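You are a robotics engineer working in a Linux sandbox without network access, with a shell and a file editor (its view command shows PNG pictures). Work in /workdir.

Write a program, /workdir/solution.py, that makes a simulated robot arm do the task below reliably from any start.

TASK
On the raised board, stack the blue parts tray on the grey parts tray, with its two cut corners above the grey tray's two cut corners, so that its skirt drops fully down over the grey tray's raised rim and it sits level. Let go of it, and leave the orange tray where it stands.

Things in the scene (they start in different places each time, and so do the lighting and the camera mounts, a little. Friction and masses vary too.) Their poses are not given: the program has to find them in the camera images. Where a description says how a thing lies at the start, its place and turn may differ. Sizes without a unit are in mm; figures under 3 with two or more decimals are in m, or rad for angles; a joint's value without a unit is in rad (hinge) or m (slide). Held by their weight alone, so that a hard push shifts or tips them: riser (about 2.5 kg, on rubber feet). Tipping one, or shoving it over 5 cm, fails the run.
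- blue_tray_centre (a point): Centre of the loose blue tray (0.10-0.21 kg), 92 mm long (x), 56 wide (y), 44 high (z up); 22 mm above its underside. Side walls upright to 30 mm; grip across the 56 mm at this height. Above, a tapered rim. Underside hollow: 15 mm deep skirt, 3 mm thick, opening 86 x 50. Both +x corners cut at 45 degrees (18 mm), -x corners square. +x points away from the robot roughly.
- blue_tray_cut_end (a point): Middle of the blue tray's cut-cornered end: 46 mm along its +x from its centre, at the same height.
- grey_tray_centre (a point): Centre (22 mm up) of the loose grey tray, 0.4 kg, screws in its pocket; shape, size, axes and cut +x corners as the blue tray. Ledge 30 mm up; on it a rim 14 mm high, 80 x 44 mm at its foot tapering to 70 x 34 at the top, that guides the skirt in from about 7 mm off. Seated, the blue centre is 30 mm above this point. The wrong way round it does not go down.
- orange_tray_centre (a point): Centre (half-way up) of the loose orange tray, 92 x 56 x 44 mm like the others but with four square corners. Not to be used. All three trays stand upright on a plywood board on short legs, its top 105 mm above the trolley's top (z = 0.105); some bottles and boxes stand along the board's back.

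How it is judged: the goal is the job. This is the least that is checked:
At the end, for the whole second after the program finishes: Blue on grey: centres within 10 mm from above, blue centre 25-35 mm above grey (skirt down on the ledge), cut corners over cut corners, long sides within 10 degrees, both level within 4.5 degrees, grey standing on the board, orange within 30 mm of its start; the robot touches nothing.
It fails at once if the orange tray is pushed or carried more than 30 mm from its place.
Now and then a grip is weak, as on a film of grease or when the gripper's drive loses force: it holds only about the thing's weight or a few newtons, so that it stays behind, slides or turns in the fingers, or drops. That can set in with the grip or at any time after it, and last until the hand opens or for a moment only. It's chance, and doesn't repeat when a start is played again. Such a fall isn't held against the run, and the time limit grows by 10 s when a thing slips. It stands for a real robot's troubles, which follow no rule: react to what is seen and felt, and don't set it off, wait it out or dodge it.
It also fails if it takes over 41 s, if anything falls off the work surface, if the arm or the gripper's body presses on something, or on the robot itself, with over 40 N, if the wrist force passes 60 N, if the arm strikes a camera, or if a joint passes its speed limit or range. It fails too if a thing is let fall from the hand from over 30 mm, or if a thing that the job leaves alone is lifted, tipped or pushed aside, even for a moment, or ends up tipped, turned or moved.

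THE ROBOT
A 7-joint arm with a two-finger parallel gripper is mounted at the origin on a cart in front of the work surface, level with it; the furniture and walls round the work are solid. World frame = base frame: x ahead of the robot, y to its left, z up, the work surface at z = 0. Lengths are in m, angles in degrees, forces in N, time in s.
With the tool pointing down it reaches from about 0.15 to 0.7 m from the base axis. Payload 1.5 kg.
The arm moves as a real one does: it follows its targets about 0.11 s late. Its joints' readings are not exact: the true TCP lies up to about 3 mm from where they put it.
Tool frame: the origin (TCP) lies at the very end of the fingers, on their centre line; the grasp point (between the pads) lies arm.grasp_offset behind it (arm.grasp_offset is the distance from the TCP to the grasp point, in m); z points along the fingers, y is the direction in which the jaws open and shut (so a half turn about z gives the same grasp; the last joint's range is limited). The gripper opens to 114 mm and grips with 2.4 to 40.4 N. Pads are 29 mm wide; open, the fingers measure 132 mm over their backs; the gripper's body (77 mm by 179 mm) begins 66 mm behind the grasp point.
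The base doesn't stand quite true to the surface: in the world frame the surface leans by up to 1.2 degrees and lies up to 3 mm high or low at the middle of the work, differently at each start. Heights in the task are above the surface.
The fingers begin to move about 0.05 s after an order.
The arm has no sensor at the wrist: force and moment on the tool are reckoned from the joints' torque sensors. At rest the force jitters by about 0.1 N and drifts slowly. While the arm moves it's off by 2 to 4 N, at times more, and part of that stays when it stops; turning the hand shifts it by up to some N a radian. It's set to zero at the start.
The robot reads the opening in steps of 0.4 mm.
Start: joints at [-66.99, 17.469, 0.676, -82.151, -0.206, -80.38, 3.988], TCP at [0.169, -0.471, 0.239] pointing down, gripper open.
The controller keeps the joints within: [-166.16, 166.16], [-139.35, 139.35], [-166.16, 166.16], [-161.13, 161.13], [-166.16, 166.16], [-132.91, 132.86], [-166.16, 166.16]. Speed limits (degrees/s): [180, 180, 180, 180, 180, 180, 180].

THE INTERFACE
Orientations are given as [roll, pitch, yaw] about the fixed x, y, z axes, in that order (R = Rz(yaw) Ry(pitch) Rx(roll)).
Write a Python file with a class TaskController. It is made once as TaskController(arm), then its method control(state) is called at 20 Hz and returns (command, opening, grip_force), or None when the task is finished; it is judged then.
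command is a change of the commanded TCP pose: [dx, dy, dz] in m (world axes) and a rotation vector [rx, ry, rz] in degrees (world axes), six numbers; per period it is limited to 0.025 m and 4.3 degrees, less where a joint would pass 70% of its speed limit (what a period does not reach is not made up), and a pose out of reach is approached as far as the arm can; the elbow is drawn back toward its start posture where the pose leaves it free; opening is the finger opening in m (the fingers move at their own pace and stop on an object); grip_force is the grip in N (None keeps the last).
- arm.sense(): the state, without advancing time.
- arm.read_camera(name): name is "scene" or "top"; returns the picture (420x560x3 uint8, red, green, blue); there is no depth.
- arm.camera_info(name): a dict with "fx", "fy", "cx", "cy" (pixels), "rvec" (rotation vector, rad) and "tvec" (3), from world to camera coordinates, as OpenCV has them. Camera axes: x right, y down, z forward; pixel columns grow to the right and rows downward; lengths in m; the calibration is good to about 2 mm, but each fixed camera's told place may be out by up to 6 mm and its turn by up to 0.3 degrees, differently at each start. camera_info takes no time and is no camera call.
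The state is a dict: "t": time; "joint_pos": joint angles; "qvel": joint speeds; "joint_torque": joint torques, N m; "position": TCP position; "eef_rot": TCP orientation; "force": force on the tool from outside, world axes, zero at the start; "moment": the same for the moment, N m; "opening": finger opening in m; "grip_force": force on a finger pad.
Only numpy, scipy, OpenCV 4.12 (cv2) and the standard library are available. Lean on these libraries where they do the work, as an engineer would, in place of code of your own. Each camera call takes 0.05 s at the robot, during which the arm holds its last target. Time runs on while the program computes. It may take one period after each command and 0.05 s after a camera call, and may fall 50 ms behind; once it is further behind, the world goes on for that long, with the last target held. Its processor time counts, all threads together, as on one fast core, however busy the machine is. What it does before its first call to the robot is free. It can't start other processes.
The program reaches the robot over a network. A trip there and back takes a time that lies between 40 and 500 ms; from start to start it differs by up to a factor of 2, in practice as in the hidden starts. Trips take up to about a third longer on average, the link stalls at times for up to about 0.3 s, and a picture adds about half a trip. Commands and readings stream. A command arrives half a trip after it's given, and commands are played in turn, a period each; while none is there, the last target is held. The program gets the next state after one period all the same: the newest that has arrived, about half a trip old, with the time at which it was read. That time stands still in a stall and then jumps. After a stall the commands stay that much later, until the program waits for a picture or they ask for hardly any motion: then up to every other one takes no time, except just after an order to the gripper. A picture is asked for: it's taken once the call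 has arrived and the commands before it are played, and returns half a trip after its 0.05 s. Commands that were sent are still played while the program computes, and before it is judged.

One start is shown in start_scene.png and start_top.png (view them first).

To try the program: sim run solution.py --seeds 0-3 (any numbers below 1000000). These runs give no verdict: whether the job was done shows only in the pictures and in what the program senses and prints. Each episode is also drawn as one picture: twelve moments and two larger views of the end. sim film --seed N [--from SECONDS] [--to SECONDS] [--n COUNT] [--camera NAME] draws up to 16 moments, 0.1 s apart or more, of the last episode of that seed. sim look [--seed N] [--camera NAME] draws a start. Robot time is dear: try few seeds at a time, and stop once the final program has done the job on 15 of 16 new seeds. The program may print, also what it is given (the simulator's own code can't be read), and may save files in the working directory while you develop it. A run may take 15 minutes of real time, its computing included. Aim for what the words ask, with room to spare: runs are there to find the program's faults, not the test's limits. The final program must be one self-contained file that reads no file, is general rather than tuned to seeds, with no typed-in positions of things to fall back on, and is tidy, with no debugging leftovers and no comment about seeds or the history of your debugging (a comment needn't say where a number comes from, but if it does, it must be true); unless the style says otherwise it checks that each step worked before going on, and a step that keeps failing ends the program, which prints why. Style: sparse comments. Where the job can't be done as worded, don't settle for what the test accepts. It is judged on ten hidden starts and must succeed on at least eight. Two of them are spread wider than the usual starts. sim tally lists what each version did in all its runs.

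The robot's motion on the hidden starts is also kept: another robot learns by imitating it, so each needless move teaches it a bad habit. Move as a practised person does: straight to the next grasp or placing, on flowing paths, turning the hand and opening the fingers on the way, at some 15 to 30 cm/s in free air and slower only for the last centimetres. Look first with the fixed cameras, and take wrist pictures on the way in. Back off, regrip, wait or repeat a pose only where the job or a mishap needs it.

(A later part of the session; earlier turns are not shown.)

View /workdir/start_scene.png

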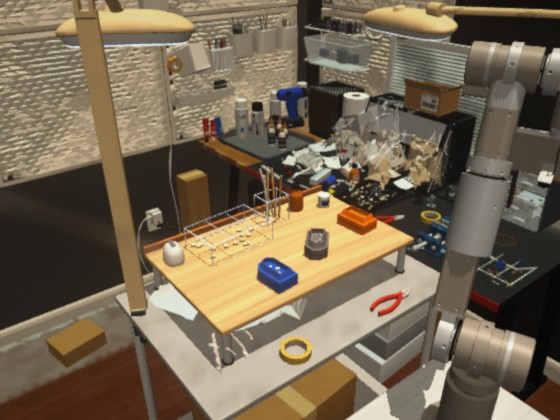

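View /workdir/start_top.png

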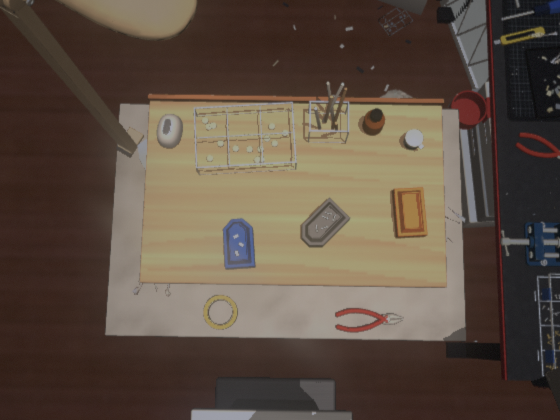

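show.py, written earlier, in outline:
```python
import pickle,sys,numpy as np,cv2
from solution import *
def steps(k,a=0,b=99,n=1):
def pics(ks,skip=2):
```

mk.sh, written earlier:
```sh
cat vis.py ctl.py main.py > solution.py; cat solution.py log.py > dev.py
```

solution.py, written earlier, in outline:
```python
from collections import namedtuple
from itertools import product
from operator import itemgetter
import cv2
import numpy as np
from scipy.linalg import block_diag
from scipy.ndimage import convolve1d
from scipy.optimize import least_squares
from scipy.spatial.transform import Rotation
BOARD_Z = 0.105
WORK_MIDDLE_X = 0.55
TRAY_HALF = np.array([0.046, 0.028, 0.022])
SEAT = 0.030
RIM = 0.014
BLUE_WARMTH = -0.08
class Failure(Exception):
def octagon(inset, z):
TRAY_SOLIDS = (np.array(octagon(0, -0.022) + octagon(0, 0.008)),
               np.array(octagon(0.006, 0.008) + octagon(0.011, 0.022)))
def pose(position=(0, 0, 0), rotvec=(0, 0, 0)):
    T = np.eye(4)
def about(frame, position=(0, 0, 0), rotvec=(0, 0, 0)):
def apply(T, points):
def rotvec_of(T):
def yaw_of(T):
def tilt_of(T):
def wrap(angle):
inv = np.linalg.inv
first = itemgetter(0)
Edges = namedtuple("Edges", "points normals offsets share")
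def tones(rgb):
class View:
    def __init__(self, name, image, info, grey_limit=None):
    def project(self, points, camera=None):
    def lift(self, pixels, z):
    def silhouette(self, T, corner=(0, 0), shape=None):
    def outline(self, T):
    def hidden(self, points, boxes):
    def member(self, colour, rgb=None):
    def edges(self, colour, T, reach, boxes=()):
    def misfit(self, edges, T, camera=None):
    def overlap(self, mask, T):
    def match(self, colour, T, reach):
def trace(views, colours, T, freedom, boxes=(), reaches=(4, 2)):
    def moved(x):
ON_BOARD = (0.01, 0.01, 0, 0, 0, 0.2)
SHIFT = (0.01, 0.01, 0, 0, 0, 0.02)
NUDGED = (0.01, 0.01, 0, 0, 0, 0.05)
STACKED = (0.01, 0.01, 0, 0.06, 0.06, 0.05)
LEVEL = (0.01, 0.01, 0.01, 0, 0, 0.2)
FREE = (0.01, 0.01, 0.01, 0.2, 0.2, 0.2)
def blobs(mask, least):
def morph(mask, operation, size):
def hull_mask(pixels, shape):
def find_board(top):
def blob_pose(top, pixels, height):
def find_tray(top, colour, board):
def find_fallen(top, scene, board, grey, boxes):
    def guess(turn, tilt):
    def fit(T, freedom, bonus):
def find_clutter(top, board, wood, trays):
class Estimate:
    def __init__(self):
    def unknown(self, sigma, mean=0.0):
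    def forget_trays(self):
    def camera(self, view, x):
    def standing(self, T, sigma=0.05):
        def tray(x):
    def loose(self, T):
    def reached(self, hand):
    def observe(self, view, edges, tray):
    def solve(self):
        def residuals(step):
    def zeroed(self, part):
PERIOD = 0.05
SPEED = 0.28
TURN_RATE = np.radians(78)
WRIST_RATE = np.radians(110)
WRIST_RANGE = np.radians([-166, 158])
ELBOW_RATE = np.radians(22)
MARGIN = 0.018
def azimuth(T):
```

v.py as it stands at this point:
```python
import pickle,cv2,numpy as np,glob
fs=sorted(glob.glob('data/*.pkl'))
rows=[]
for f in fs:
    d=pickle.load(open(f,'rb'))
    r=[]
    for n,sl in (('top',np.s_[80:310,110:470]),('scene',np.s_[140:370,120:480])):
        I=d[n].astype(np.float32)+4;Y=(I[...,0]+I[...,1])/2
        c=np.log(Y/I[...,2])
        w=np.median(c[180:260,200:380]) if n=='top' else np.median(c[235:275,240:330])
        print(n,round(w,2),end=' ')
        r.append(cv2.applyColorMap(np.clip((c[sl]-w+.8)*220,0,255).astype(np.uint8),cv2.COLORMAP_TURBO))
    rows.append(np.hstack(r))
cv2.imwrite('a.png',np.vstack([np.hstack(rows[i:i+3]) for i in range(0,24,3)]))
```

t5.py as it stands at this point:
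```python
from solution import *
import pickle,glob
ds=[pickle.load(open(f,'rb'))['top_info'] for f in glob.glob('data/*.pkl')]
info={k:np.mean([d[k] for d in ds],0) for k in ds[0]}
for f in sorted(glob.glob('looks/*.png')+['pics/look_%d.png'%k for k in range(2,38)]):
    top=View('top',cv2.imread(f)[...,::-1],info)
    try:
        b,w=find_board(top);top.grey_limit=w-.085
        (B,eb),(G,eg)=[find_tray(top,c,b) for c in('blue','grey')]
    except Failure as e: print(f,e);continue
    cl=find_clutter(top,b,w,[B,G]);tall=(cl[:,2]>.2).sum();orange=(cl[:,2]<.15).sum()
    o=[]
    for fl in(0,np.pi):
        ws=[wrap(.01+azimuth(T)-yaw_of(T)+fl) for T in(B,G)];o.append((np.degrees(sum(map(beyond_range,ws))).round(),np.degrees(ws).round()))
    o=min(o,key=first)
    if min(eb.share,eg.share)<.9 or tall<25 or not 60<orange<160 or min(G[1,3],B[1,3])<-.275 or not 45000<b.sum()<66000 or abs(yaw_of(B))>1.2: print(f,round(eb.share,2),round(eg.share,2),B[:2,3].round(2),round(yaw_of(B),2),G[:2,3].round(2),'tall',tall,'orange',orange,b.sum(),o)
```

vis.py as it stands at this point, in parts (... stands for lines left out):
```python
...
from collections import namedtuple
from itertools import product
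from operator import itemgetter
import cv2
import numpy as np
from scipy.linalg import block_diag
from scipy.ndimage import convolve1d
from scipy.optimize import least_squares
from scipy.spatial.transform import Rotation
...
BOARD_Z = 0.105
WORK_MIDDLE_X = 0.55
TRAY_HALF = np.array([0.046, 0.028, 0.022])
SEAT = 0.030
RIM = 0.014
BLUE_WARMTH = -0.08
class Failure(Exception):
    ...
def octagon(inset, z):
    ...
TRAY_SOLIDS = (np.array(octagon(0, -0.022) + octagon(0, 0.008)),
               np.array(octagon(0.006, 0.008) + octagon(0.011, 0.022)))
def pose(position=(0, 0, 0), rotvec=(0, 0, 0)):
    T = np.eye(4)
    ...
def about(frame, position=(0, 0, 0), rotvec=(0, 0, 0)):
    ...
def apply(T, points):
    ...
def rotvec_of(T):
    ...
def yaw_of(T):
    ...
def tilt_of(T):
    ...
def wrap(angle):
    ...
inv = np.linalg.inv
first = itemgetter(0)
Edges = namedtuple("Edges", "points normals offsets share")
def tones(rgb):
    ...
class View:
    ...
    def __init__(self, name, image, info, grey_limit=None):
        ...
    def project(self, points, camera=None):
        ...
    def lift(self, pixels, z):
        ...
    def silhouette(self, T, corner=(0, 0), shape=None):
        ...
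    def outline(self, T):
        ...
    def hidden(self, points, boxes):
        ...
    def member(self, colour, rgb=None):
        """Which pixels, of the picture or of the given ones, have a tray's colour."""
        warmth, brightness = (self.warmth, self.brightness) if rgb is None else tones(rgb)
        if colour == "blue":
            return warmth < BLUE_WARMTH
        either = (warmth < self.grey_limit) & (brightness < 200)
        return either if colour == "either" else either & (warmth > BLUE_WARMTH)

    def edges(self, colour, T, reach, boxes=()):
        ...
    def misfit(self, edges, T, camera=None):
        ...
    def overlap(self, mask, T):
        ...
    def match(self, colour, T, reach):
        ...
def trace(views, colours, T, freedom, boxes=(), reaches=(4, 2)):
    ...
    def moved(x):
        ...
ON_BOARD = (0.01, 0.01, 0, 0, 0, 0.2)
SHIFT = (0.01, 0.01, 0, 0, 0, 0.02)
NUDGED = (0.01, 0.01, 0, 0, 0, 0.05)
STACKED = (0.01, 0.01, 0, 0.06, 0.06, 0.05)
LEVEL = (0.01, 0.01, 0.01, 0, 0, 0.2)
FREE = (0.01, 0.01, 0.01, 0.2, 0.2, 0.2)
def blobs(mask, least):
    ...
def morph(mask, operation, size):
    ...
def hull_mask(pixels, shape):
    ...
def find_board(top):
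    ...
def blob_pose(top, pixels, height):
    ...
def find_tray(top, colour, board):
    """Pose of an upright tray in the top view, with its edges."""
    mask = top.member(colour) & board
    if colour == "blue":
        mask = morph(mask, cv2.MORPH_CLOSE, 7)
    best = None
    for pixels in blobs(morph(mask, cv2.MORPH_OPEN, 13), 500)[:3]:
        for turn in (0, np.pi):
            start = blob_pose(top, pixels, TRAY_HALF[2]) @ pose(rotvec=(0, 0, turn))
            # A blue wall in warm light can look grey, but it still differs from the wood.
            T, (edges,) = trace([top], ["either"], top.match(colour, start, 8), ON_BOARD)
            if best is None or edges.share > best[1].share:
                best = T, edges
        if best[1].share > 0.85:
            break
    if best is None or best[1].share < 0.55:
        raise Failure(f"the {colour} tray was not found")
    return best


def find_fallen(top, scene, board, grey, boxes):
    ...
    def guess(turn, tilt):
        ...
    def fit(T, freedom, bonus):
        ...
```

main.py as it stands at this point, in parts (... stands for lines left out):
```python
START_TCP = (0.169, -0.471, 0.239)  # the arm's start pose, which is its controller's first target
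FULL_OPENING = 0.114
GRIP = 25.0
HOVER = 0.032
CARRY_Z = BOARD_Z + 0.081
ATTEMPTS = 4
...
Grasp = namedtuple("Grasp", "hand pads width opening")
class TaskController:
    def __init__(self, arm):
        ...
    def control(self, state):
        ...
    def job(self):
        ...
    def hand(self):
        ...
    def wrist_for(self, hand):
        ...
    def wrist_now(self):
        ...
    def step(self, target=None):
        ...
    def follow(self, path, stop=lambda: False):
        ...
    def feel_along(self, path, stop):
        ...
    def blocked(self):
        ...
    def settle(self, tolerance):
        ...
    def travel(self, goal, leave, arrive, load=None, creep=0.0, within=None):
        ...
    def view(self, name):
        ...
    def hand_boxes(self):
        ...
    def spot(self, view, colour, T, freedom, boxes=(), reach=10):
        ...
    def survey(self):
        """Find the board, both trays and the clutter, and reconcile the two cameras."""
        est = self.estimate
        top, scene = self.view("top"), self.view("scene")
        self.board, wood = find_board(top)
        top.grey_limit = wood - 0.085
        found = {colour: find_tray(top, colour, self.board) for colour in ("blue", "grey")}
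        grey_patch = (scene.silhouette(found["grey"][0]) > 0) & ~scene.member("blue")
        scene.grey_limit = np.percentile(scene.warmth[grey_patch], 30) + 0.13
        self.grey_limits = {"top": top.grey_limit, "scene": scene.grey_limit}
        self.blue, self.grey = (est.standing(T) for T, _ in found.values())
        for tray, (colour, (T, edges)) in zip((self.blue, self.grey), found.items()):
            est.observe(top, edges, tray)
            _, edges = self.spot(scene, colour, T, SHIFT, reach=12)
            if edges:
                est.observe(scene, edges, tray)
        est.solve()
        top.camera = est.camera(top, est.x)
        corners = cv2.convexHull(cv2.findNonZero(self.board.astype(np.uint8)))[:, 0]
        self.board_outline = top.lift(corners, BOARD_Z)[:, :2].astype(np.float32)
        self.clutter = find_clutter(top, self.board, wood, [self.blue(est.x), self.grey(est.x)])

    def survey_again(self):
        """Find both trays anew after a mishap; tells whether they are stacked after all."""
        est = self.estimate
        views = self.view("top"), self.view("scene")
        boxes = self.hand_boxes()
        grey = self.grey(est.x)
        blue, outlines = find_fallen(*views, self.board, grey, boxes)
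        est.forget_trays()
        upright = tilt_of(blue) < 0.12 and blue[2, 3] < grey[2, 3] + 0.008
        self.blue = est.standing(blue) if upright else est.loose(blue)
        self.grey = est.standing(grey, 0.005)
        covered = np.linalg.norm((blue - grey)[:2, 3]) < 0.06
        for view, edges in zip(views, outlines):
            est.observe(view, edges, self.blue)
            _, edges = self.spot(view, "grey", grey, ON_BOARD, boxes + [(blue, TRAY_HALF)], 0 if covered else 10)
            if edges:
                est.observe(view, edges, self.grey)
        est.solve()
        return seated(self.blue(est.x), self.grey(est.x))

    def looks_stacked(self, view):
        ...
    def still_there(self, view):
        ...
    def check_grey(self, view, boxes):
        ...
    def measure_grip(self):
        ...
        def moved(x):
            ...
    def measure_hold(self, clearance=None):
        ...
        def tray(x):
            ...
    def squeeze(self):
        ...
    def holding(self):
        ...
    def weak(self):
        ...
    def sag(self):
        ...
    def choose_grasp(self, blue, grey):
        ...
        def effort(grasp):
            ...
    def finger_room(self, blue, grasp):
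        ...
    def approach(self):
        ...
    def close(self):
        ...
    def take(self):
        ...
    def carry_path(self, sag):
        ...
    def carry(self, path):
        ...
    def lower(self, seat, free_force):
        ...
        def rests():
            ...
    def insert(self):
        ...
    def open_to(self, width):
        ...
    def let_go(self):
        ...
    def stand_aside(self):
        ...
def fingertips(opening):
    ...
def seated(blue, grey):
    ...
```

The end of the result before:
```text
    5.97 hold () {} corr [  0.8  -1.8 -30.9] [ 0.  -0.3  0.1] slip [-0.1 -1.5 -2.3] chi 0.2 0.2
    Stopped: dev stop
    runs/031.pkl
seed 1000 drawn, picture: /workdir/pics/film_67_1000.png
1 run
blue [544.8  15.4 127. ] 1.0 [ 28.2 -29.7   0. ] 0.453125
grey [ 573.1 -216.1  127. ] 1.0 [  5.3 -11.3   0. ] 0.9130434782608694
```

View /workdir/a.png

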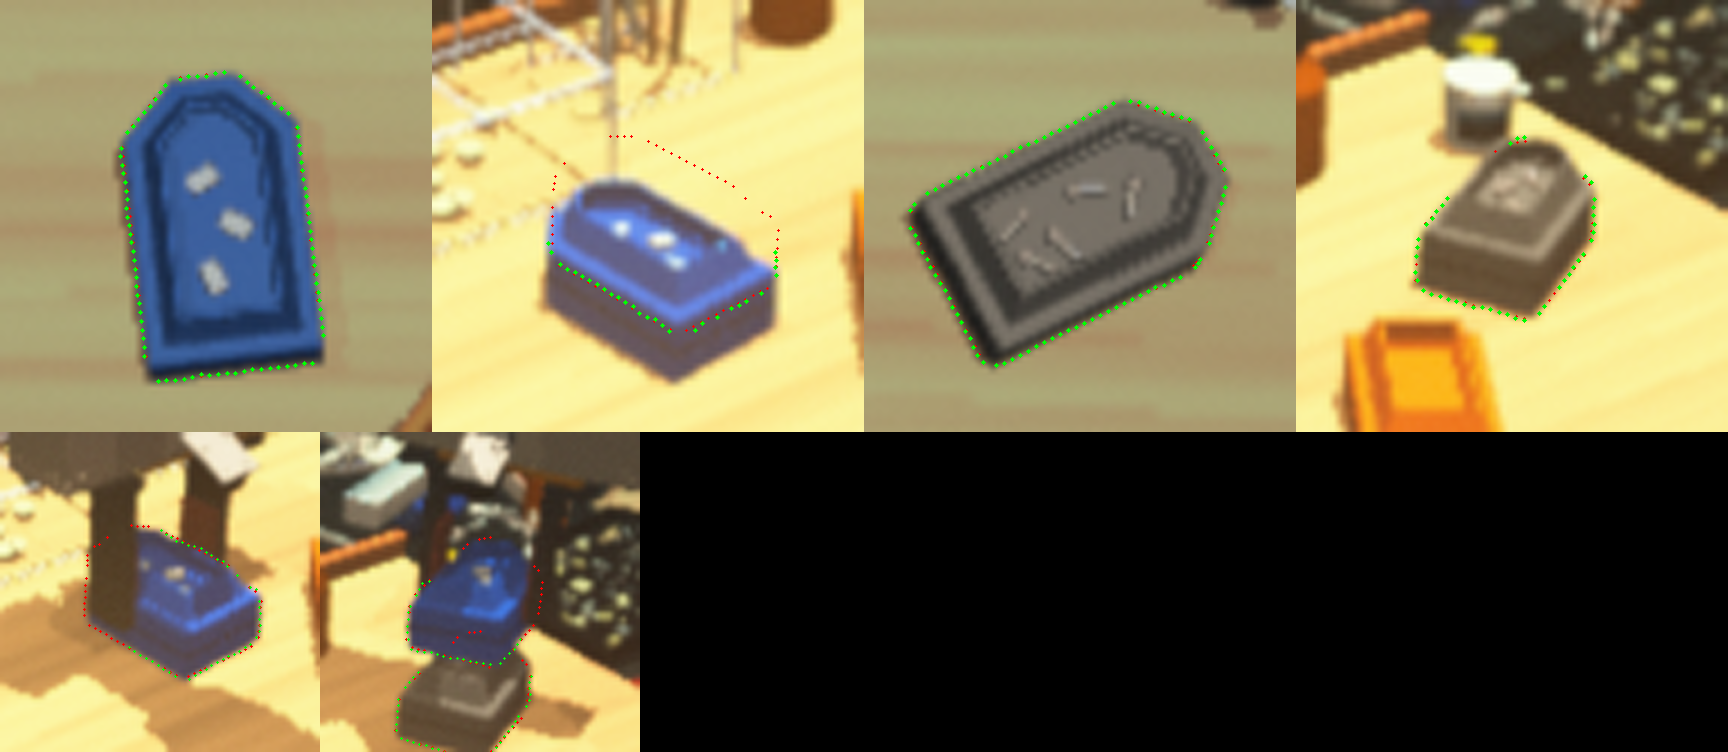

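```bash
cd /workdir; mkdir -p looks_s; for s in $(seq 100 219) 1000; do f=$(sim look --seed $s --camera scene | sed 's/picture: //'); mv $f looks_s/$s.png; done; mv $(sim look --seed 1000 --camera top | sed 's/picture: //') looks/1000.png
cat > t10.py <<'E'
from solution import *
import pickle,glob,sys
ds=[pickle.load(open(f,'rb')) for f in sorted(glob.glob('data/*.pkl'))]
I={n:{k:np.mean([d[n+'_info'][k] for d in ds],0) for k in ds[0]['top_info']} for n in('top','scene')}
R=[]
for f in sorted(glob.glob('looks/*.png')):
    top=View('top',cv2.imread(f)[...,::-1],I['top']);sc=View('scene',cv2.imread(f.replace('looks','looks_s'))[...,::-1],I['scene'])
    b,w=find_board(top);top.grey_limit=w-.085
    (B,_),(G,_)=[find_tray(top,c,b) for c in('blue','grey')]
    sc.grey_limit=.3
    B2=sc.match('blue',B,40);sh=sc.project(B2[None,:3,3])[0]-sc.project(B[None,:3,3])[0];sc.centre=sc.centre+sh
    lv=np.percentile(sc.warmth[(sc.silhouette(G)>0)&(sc.warmth>BLUE_WARMTH)],30);sc.grey_limit=lv+.13
    r=[]
    for c,T in(('blue',B),('grey',G)):
        T2,(e,)=trace([sc],[c],sc.match(c,T,14),(.01,.01,.02,.03,.03,.1));r.append(e.share)
        m=morph(sc.silhouette(T2),cv2.MORPH_ERODE,5);r+=[np.percentile(sc.warmth[m],88 if c=='blue' else 5)]
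    R.append(r+[lv])
    if r[0]<.8 or r[2]<.6 or r[1]>-.15: print(f,np.round(R[-1],2))
print(np.percentile(R,[0,5,50,95,100],axis=0).round(2))
E
python3 t10.py; python3 -c "
import pickle,cv2,numpy as np
i=pickle.load(open('runs/031.pkl','rb'))['pics'][1][1];j=cv2.imread('looks_s/1000.png')[...,::-1];print(np.abs(i*1.-j).mean())"
```

```text
looks/1000.png [0.43 0.43 0.86 0.19 0.25]
looks/110.png [0.64 0.31 0.69 0.13 0.14]
looks/130.png [ 0.82 -0.09  0.93  0.12  0.17]
looks/169.png [ 0.82 -0.11  0.75  0.15  0.2 ]
looks/177.png [ 0.79 -0.32  0.72  0.16  0.19]
looks/185.png [ 0.76 -0.11  0.83  0.18  0.23]
[[ 0.43 -0.75  0.63 -0.64  0.01]
 [ 0.88 -0.71  0.72  0.02  0.04]
 [ 1.   -0.64  1.    0.08  0.1 ]
 [ 1.   -0.18  1.    0.16  0.2 ]
 [ 1.    0.43  1.    0.19  0.25]]
1.0737287414965986
```

```bash
cd /workdir; cat > t11.py <<'E'
from solution import *
import pickle
np.set_printoptions(precision=2,suppress=True,linewidth=220)
L=pickle.load(open('runs/031.pkl','rb'));v=View(*L['pics'][1][:3]);c=v.project(L['spots'][0][3][None,:3,3])[0].round().astype(int)
for dx in(-8,8):
    sl=np.s_[c[1]+10:c[1]+28,c[0]+dx];print(v.warmth[sl]);print(v.brightness[sl].round());print(np.log(v.rgb[...,0]/v.rgb[...,2])[sl])
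r=[]
for k in(1000,110,130,169,177,185):
    i=cv2.imread('looks_s/%d.png'%k)[170:310,190:430];w,_=tones(i[...,::-1].astype(np.float32)+4)
    r.append(cv2.resize(np.hstack([i,cv2.applyColorMap(np.clip((w+.4)*280,0,255).astype(np.uint8),cv2.COLORMAP_TURBO)]),None,fx=2,fy=2))
cv2.imwrite('a.png',np.vstack([np.hstack(r[i:i+2]) for i in(0,2,4)]))
E
python3 t11.py; grep -n "BLUE_WARMTH\|grey_limit" vis.py ctl.py main.py
```

View /workdir/a.png

```text
[-0.45 -0.27 -0.1  -0.06  0.    0.1   0.02 -0.04 -0.06 -0.02  0.22  0.47  0.49  0.44  0.43  0.42  0.41  0.41]
[114. 104.  99.  99.  98.  94.  98.  99.  98. 105. 136. 188. 240. 250. 250. 252. 252. 252.]
[-0.56 -0.2   0.06  0.1   0.17  0.3   0.21  0.12  0.1   0.15  0.46  0.7   0.56  0.48  0.48  0.46  0.43  0.44]
[-0.4  -0.4  -0.41 -0.47 -0.5  -0.48 -0.39 -0.16 -0.11 -0.1   0.   -0.01 -0.06 -0.07 -0.01  0.33  0.48  0.44]
[106. 106. 108. 118. 122. 121. 108.  98.  96.  98.  97.  97. 100. 100. 106. 168. 234. 250.]
[-0.43 -0.41 -0.43 -0.59 -0.75 -0.68 -0.4  -0.03  0.07  0.08  0.19  0.17  0.09  0.08  0.17  0.52  0.57  0.47]
vis.py:20:BLUE_WARMTH = -0.08
vis.py:89:    def __init__(self, name, image, info, grey_limit=None):
vis.py:97:        self.grey_limit = grey_limit
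vis.py:151:            return warmth < BLUE_WARMTH
vis.py:152:        either = (warmth < self.grey_limit) & (brightness < 200)
vis.py:153:        return either if colour == "either" else either & (warmth > BLUE_WARMTH)
vis.py:171:            crossing &= (beyond > min(self.grey_limit + 0.02, 0.22)) & (beyond < 0.9)
main.py:26:        self.grey_limits = {}
main.py:129:        view = View(name, self.arm.read_camera(name), self.arm.camera_info(name), self.grey_limits.get(name))
main.py:153:        top.grey_limit = wood - 0.085
main.py:156:        scene.grey_limit = np.percentile(scene.warmth[grey_patch], 30) + 0.13
main.py:157:        self.grey_limits = {"top": top.grey_limit, "scene": scene.grey_limit}
```

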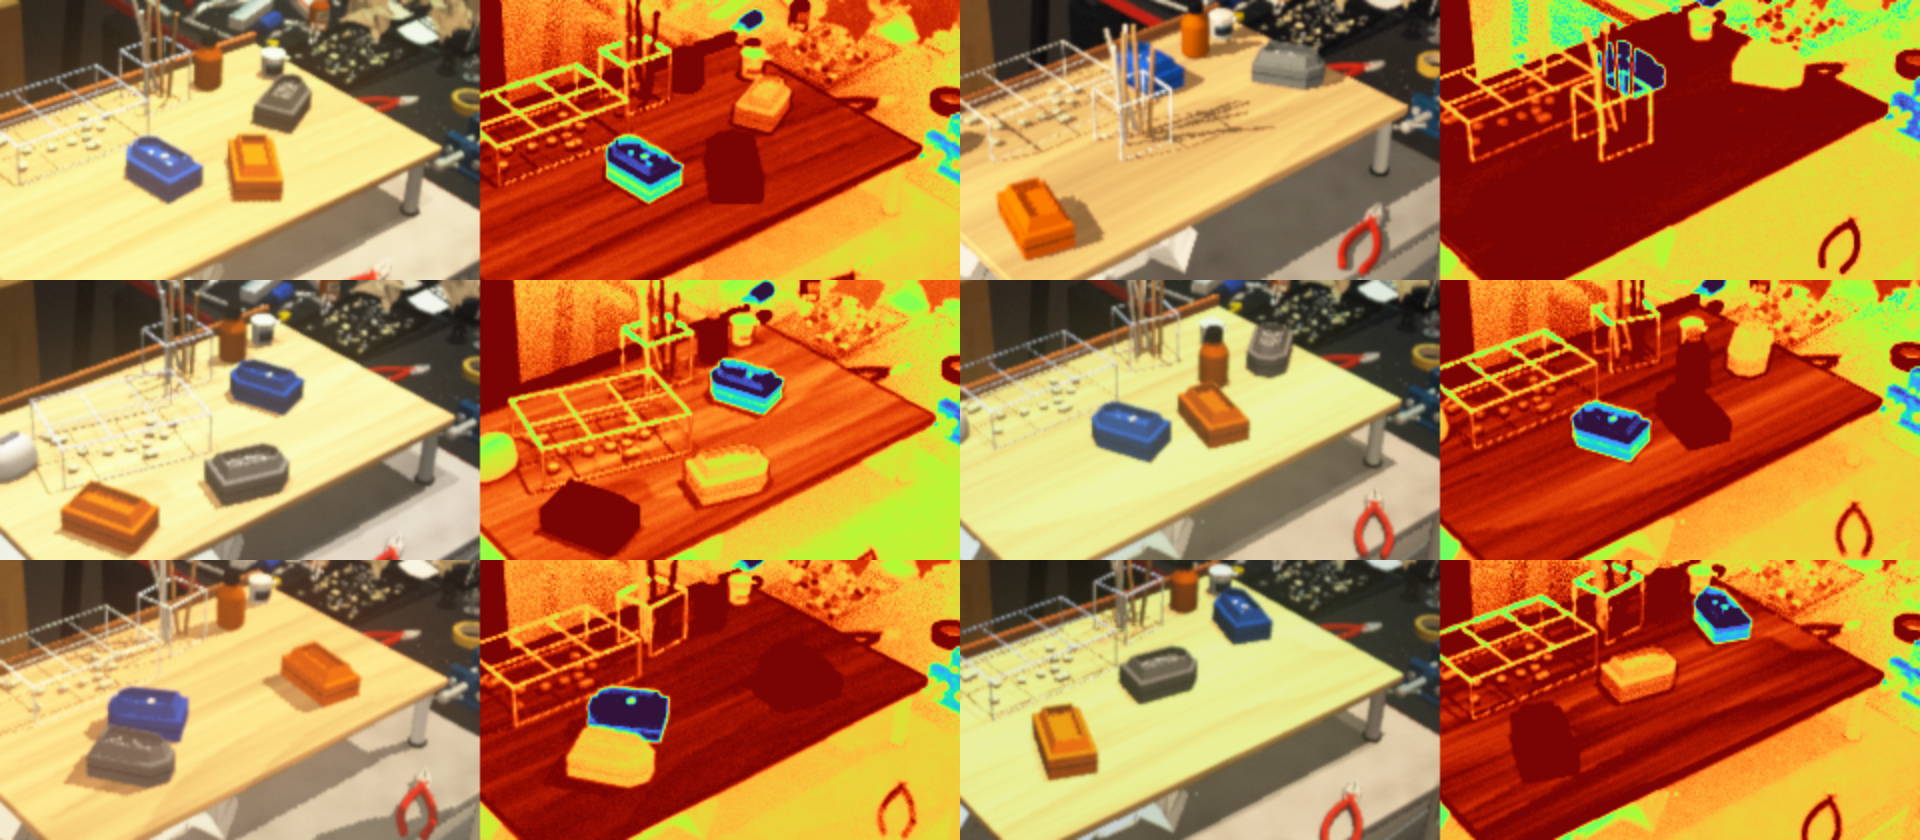

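```bash
cd /workdir; python3 - <<'E'
def rep(a,b):
    global s
    assert a in s,a
    s=s.replace(a,b)
s=open('vis.py').read()
rep("info, grey_limit=None):","info, limits=(BLUE_WARMTH, None)):")
rep("        self.grey_limit = grey_limit\n","        self.blue_limit, self.grey_limit = limits\n")
rep('''        if colour == "blue":
            return warmth < BLUE_WARMTH
''','''        blue = (warmth < BLUE_WARMTH) | (warmth < self.blue_limit) & (brightness > 65) & (brightness < 150)
        if colour == "blue":
            return blue
''')
rep("either & (warmth > BLUE_WARMTH)","either & ~blue")
open('vis.py','w').write(s)
s=open('main.py').read()
rep("self.grey_limits = {}",'self.limits = dict.fromkeys(("top", "scene"), (BLUE_WARMTH, None))')
rep("self.grey_limits.get(name)","self.limits[name]")
a=s.index("        grey_patch =");b=s.index("        est.solve()\n        top.camera")
s=s[:a]+'''        # Light off the board warms the trays' walls; the grey tray shows by how much.
        grey_patch = (scene.silhouette(found["grey"][0]) > 0) & ~scene.member("blue")
        neutral = np.percentile(scene.warmth[grey_patch], 30)
        scene.blue_limit, scene.grey_limit = neutral - 0.17, neutral + 0.13
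        self.limits = {view.name: (view.blue_limit, view.grey_limit) for view in (top, scene)}

        self.blue, self.grey = (est.standing(T) for T, _ in found.values())
        sightings = []
        for tray, (colour, (T, edges)) in zip((self.blue, self.grey), found.items()):
            est.observe(top, edges, tray)
            seen, edges = self.spot(scene, colour, T, SHIFT, reach=12)
            if edges:
                sightings.append((edges.share, (seen - T)[:2, 3], edges, tray))
        # Camera errors shift both trays alike, give or take the board's lean; if not, a fit is wrong.
        apart = np.linalg.norm((found["blue"][0] - found["grey"][0])[:2, 3])
        for _, shift, edges, tray in sightings:
            if np.linalg.norm(shift - max(sightings, key=first)[1]) < 0.008 + 0.035 * apart:
                est.observe(scene, edges, tray)
'''+s[b:]
open('main.py','w').write(s)
s=open('t10.py').read()
rep("sc.grey_limit=lv+.13","sc.grey_limit=lv+.13;sc.blue_limit=lv-.17");rep(" or r[1]>-.15","")
open('t10.py','w').write(s)
E
sh mk.sh; python3 t10.py; sim run dev.py --seeds 1000,110,130 | grep -v drawn; python3 -c "
from show import *
import os
n=len(os.listdir('runs'));spots(range(n-3,n))"
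```

View /workdir/a.png

```text
looks/110.png [0.58 0.3  0.69 0.13 0.14]
looks/177.png [ 0.79 -0.33  0.72  0.16  0.19]
looks/185.png [ 0.76 -0.11  0.83  0.18  0.23]
[[ 0.58 -0.75  0.63 -0.64  0.01]
 [ 0.95 -0.71  0.72  0.02  0.04]
 [ 1.   -0.64  1.    0.08  0.1 ]
 [ 1.   -0.18  1.    0.16  0.2 ]
 [ 1.    0.3   1.    0.19  0.25]]
seed 1000: ran (9.21 s, 0.17 s of it while the program computed)
  peaks (forces smoothed over 0.04 s; joint_speed as a share of its limit): {'wrist_N': 7.44, 'joint_speed': 0.29}
  printed:
    3.46 approach True [-2.  0. -1.] 0.056 room 37
    3.86 close op 56.0 F 25.0 q7 5 at [538.8  12.6 113.6]
    5.85 carry True op 56.0 F 25.0 q7 45 at [ 568.6 -212.7  178.9]
    5.98 grey 0.21 0.98 44 
    5.98 hold () {} corr [ -0.1  -2.3 -32.2] [-0.  -0.3  0.2] slip [-0.8 -0.3  0.5] chi 0.0 0.0
    6.94 contact dz 2.2 F [0.2 0.3 7.4] xy [-0.4  0.2]
       seated True [ 1.1 -0.2 -0.1] [-0.2  0.1  0.1]
    The blue tray is seated on the grey one.
    runs/032.pkl
seed 110: ran (10.37 s, 0.17 s of it while the program computed)
  peaks (forces smoothed over 0.04 s; joint_speed as a share of its limit): {'wrist_N': 7.32, 'joint_speed': 0.36}
  printed:
    3.48 approach True [-2.  0. -1.] 0.056 room 22
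    3.88 close op 56.0 F 24.9 q7 -2 at [ 649.7 -114.1  113.9]
    4.01 spot blue (np.float64(0.65), 20)
    6.85 carry True op 56.0 F 24.9 q7 121 at [ 536.3 -264.6  176.3]
    6.97 grey 0.12 0.93 40 
    6.97 hold () {} corr [ 11.4   3.4 -31.6] [-0.1 -0.3  0.3] slip [ 5.4 -0.1  1.1] chi 2.2 0.3
    8.14 contact dz 0.7 F [ 1.6 -1.8  4.9] xy [-0.3 -0.1]
       seated True [ 2.6 -2.5  0. ] [ 0.3  0.4 -0.6]
    The blue tray is seated on the grey one.
    runs/034.pkl
seed 130: ran (9.52 s, 0.17 s of it while the program computed)
  peaks (forces smoothed over 0.04 s; joint_speed as a share of its limit): {'wrist_N': 8.45, 'joint_speed': 0.48}
  printed:
    3.08 approach True [-2.  0. -1.] 0.056 room 40
    3.48 close op 56.0 F 25.0 q7 -26 at [ 575.4 -161.3  112. ]
    6.10 carry True op 56.0 F 25.0 q7 106 at [442.1  -9.4 176.1]
    6.22 grey 0.21 1.00 52 
    6.22 hold () {} corr [ -2.3  -2.6 -31.7] [ 0.1 -0.3  0.1] slip [-0.5  0.4 -2.2] chi 0.0 0.8
    7.28 contact dz 0.2 F [-1.3  0.8  5.8] xy [-0.4  0.2]
       seated True [-0.8 -0.7  0. ] [-2.1  0.3  0.3]
    The blue tray is seated on the grey one.
    runs/033.pkl
3 run
```

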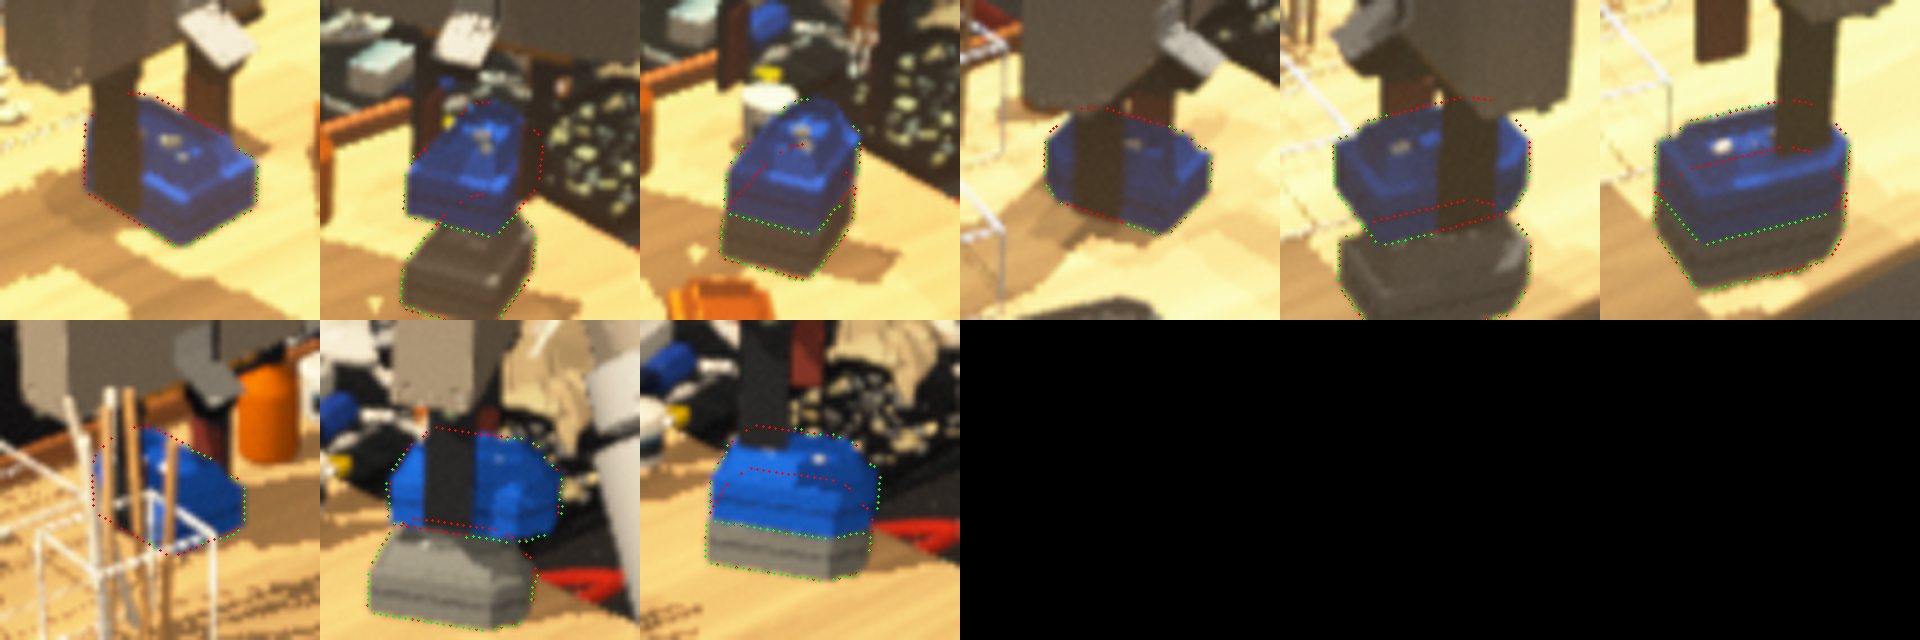

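```bash
cd /workdir; md5sum solution.py; sim run solution.py --seeds 2000-2007 | grep -v drawn; sim run solution.py --seeds 2008-2015 | grep -v drawn; python3 - <<'E'
import cv2,glob,numpy as np
r=[]
for s in range(2000,2016):
    i=cv2.imread(sorted(glob.glob('/workdir/pics/film_*_%d.png'%s))[-1])[675+150:675+350,740:1070]
    i=cv2.resize(i,None,fx=1.5,fy=1.5,interpolation=cv2.INTER_CUBIC);cv2.putText(i,str(s),(5,20),0,.7,(0,255,255),2);r.append(i)
cv2.imwrite('/workdir/a.png',np.vstack([np.hstack(r[k:k+4]) for k in range(0,16,4)]))
E
```

View /workdir/a.png

```text
0a248a67d43f7387121da77c67fcf05e  solution.py
seed 2000: ran (9.23 s, 0.16 s of it while the program computed)
  peaks (forces smoothed over 0.04 s; joint_speed as a share of its limit): {'wrist_N': 8.75, 'joint_speed': 0.26}
  printed:
    The blue tray is seated on the grey one.
seed 2001: ran (10.48 s, 0.16 s of it while the program computed)
  peaks (forces smoothed over 0.04 s; joint_speed as a share of its limit): {'wrist_N': 8.54, 'joint_speed': 0.23}
  printed:
    The blue tray is seated on the grey one.
seed 2002: ran (10.4 s, 0.15 s of it while the program computed)
  peaks (forces smoothed over 0.04 s; joint_speed as a share of its limit): {'wrist_N': 9.33, 'joint_speed': 0.25}
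  printed:
    The blue tray is seated on the grey one.
seed 2003: ran (10.22 s, 0.15 s of it while the program computed)
  peaks (forces smoothed over 0.04 s; joint_speed as a share of its limit): {'wrist_N': 6.97, 'joint_speed': 0.51}
  printed:
    The blue tray is seated on the grey one.
seed 2004: ran (10.07 s, 0.14 s of it while the program computed)
  peaks (forces smoothed over 0.04 s; joint_speed as a share of its limit): {'wrist_N': 13.13, 'joint_speed': 0.32}
  printed:
    The blue tray is seated on the grey one.
seed 2005: ran (8.42 s, 0.14 s of it while the program computed)
  peaks (forces smoothed over 0.04 s; joint_speed as a share of its limit): {'wrist_N': 9.3, 'joint_speed': 0.51}
  printed:
    The blue tray is seated on the grey one.
seed 2006: ran (10.26 s, 0.15 s of it while the program computed)
  peaks (forces smoothed over 0.04 s; joint_speed as a share of its limit): {'wrist_N': 14.04, 'joint_speed': 0.37}
  printed:
    The blue tray is seated on the grey one.
seed 2007: ran (8.85 s, 0.15 s of it while the program computed)
  peaks (forces smoothed over 0.04 s; joint_speed as a share of its limit): {'wrist_N': 7.68, 'joint_speed': 0.2}
  printed:
    The blue tray is seated on the grey one.
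8 run
seed 2008: ran (10.53 s, 0.17 s of it while the program computed)
  peaks (forces smoothed over 0.04 s; joint_speed as a share of its limit): {'wrist_N': 18.24, 'joint_speed': 0.36}
  printed:
    The blue tray is seated on the grey one.
seed 2009: ran (9.71 s, 0.22 s of it while the program computed)
  peaks (forces smoothed over 0.04 s; joint_speed as a share of its limit): {'wrist_N': 6.21, 'joint_speed': 0.16}
  printed:
    The blue tray is seated on the grey one.
seed 2010: ran (10.56 s, 0.15 s of it while the program computed)
  peaks (forces smoothed over 0.04 s; joint_speed as a share of its limit): {'wrist_N': 8.52, 'joint_speed': 0.49}
  printed:
    The blue tray is seated on the grey one.
seed 2011: ran (11.17 s, 0.24 s of it while the program computed)
  peaks (forces smoothed over 0.04 s; joint_speed as a share of its limit): {'wrist_N': 12.0, 'joint_speed': 0.37}
  printed:
    The blue tray is seated on the grey one.
seed 2012: ran (11.44 s, 0.17 s of it while the program computed)
  peaks (forces smoothed over 0.04 s; joint_speed as a share of its limit): {'wrist_N': 7.14, 'joint_speed': 0.51}
  printed:
    The blue tray is seated on the grey one.
seed 2013: ran (10.12 s, 0.15 s of it while the program computed)
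  peaks (forces smoothed over 0.04 s; joint_speed as a share of its limit): {'wrist_N': 10.58, 'joint_speed': 0.3}
  printed:
    The blue tray is seated on the grey one.
seed 2014: ran (10.84 s, 0.26 s of it while the program computed)
  peaks (forces smoothed over 0.04 s; joint_speed as a share of its limit): {'wrist_N': 8.28, 'joint_speed': 0.47}
  printed:
    The blue tray is seated on the grey one.
seed 2015: ran (10.97 s, 0.19 s of it while the program computed)
  peaks (forces smoothed over 0.04 s; joint_speed as a share of its limit): {'wrist_N': 6.51, 'joint_speed': 0.36}
  printed:
    The blue tray is seated on the grey one.
8 run
```

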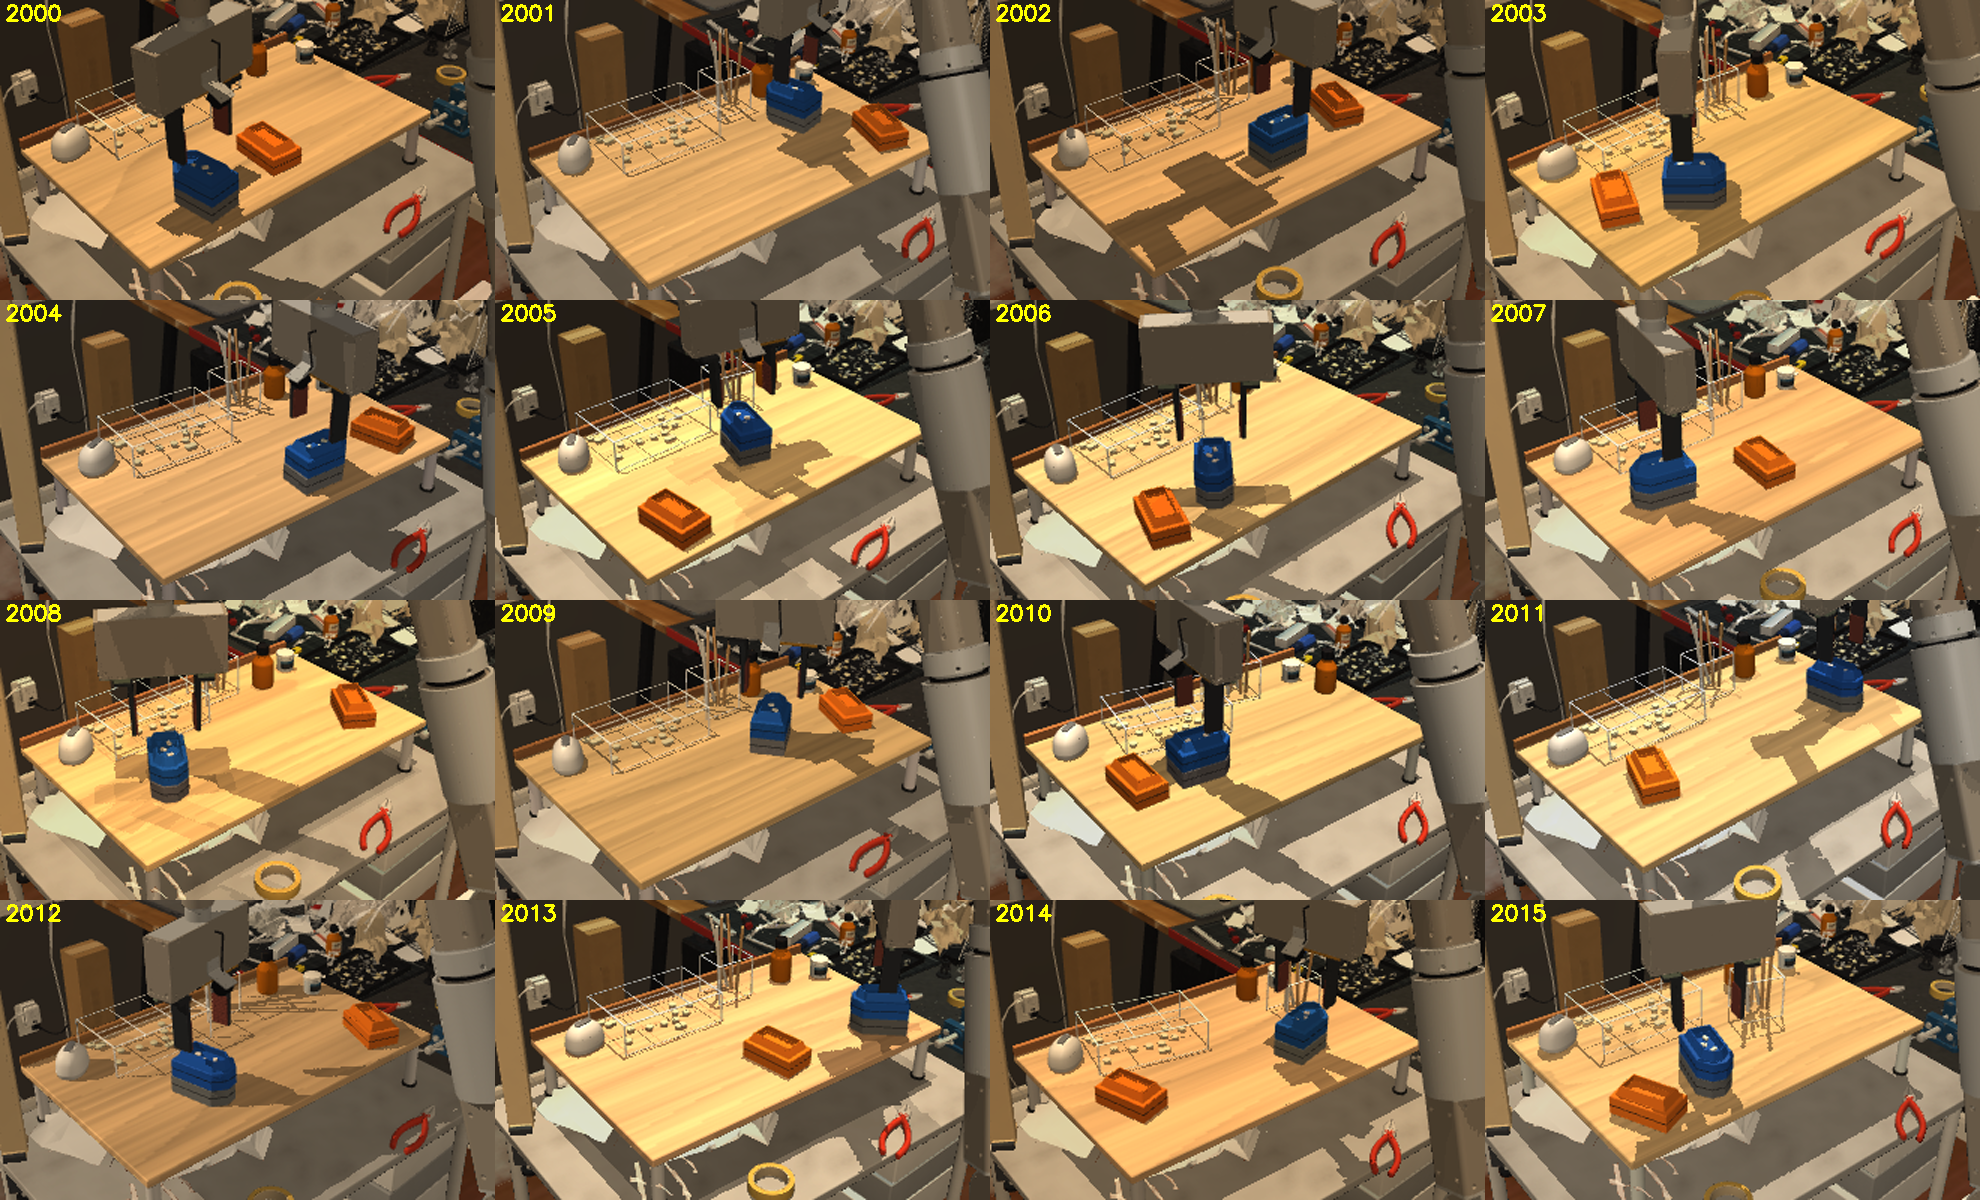

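```bash
cd /workdir; python3 - <<'E'
import cv2,glob,numpy as np
r=[]
for s in range(2000,2016):
    i=cv2.imread(sorted(glob.glob('/workdir/pics/film_*_%d.png'%s))[-1])
    a,b=i[:225,:300],i[450:675,900:1200]
    d=cv2.addWeighted(cv2.absdiff(a,b),2.5,a,.25,0)[75:180,65:230]
    d=cv2.resize(d,None,fx=2.9,fy=2.9,interpolation=cv2.INTER_CUBIC);cv2.putText(d,str(s),(5,20),0,.7,(0,255,255),2);r.append(d)
cv2.imwrite('a.png',np.vstack([np.hstack(r[k:k+4]) for k in range(0,16,4)]))
E
md5sum solution.py; wc -l solution.py; python3 -m pyflakes solution.py 2>&1 | head -3; grep -n -i "seed\|pickle\|open(\|debug" solution.py; grep -n "^import\|^from" solution.py; sim tally | tail -30
```

View /workdir/a.png

```text
0a248a67d43f7387121da77c67fcf05e  solution.py
995 solution.py
2:from collections import namedtuple
3:from itertools import product
4:from operator import itemgetter
6:import cv2
7:import numpy as np
8:from scipy.linalg import block_diag
9:from scipy.ndimage import convolve1d
10:from scipy.optimize import least_squares
11:from scipy.spatial.transform import Rotation
versions 1-5: 37 runs
version 6, dev_drop.py: 3 runs, on seeds 7,12,14; peak wrist force 60 N, highest fall 22 mm, largest shift of a thing to be left alone 6 mm
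version 7, dev_slip.py: 3 runs, on seeds 1,4,20; peak wrist force 12 N, highest fall 0 mm, largest shift of a thing to be left alone 1 mm
version 8, dev_miss.py: 2 runs, on seeds 6,10; peak wrist force 25 N, highest fall 0 mm, largest shift of a thing to be left alone 0 mm
version 9, dev.py: 7 runs, on seeds 141,146,151,159,169,171,185; peak wrist force 11 N, highest fall 0 mm, largest shift of a thing to be left alone 1 mm
version 10, dev_drop.py: 1 runs, on seeds 14; peak wrist force 13 N, highest fall 9 mm, largest shift of a thing to be left alone 26 mm
version 11, dev_side.py: 2 runs, on seeds 13,31; peak wrist force 7 N, highest fall 14 mm, largest shift of a thing to be left alone 1 mm
version 12, dev_side.py: 2 runs, on seeds 13,19; peak wrist force 31 N, highest fall 81 mm, largest shift of a thing to be left alone 67 mm
version 13, solution.py: 8 runs, on seeds 1000-1007; peak wrist force 26 N, highest fall 0 mm, largest shift of a thing to be left alone 1 mm
version 14, dev.py: 1 runs, on seeds 1000; peak wrist force 26 N, highest fall 1 mm, largest shift of a thing to be left alone 0 mm
version 15, dev_stop.py: 1 runs, on seeds 1000; peak wrist force 2 N, highest fall 0 mm, largest shift of a thing to be left alone 0 mm
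version 16, dev.py: 3 runs, on seeds 110,130,1000; peak wrist force 8 N, highest fall 0 mm, largest shift of a thing to be left alone 1 mm
version 17, solution.py as it stands: 16 runs, on seeds 2000-2015; peak wrist force 18 N, highest fall 0 mm, largest shift of a thing to be left alone 1 mm
```

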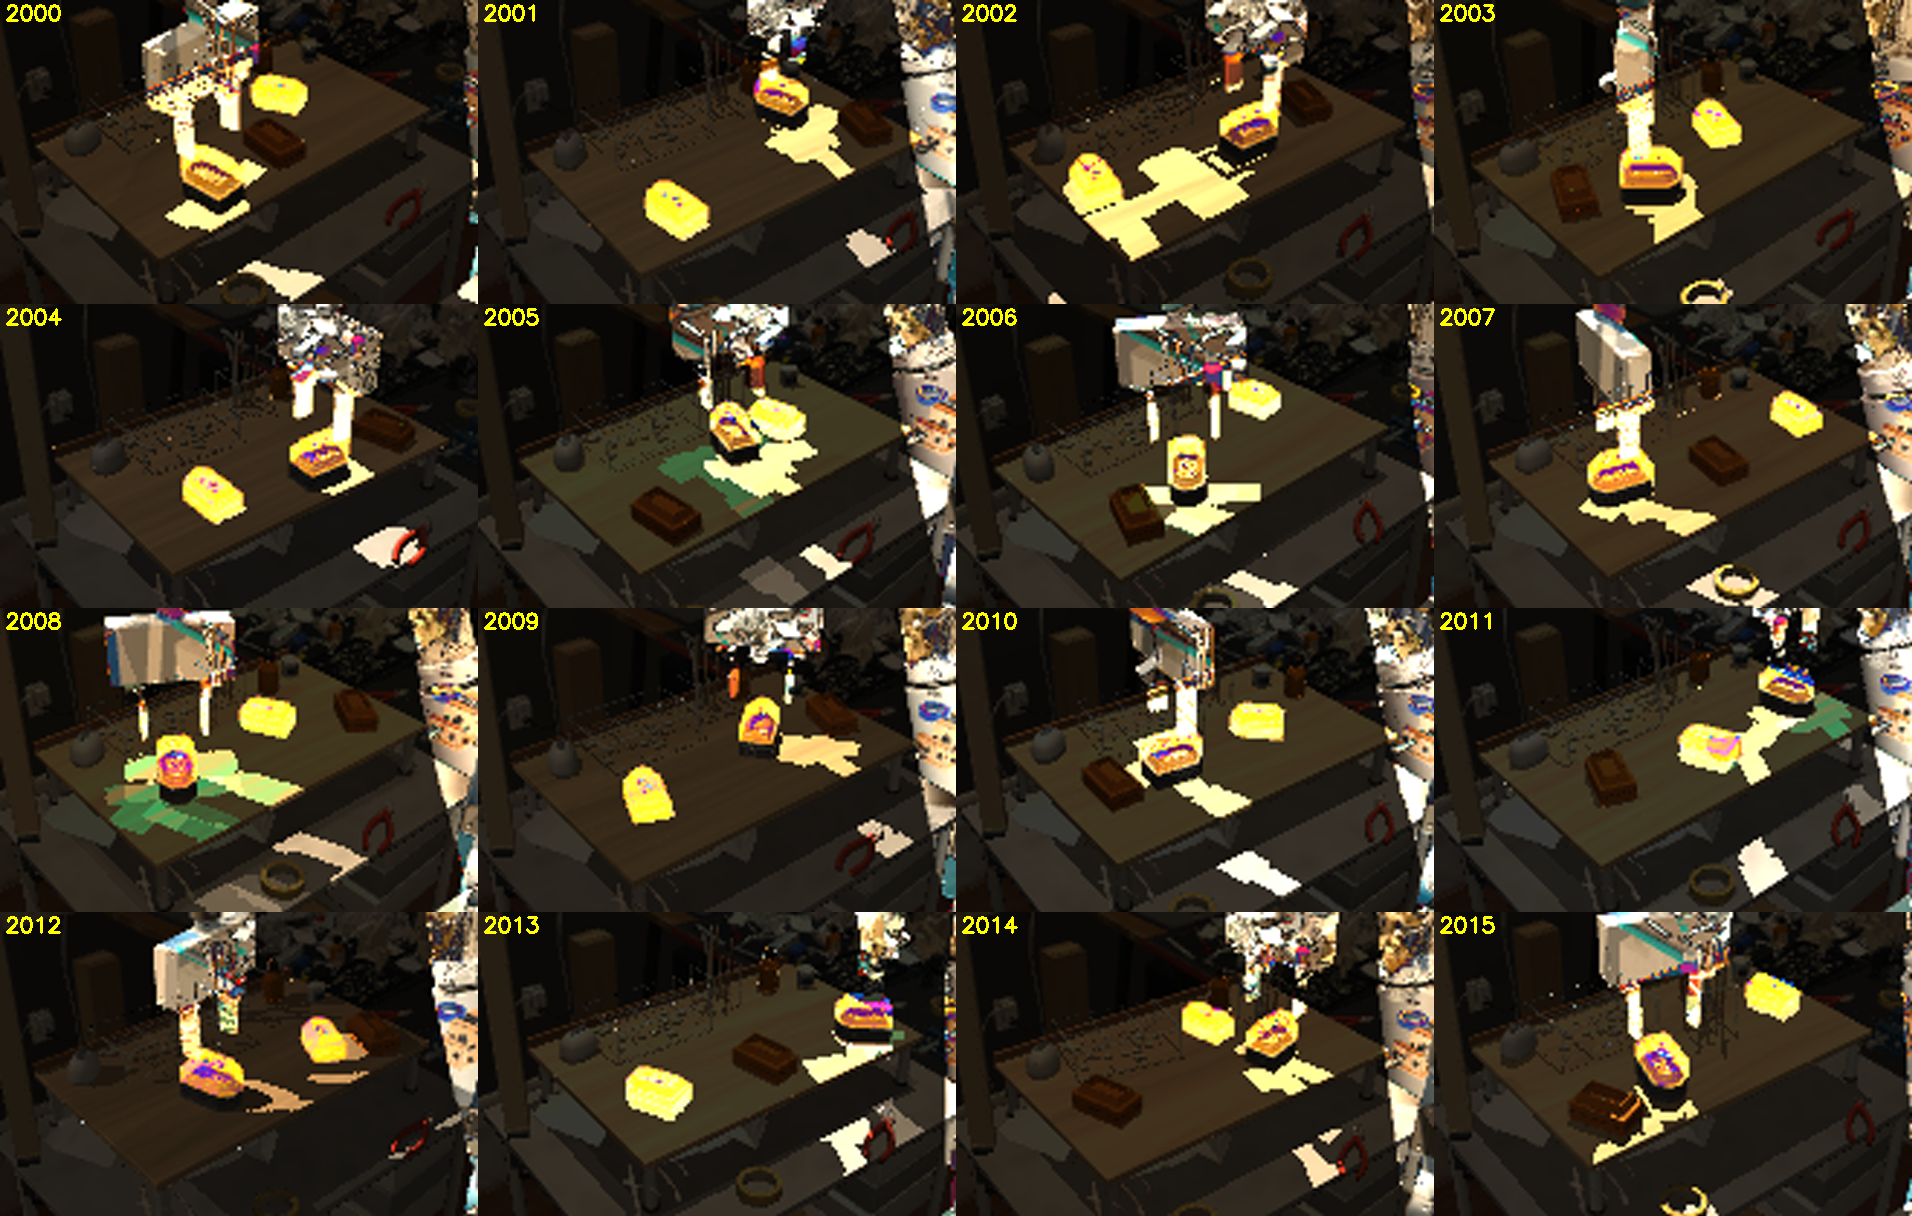

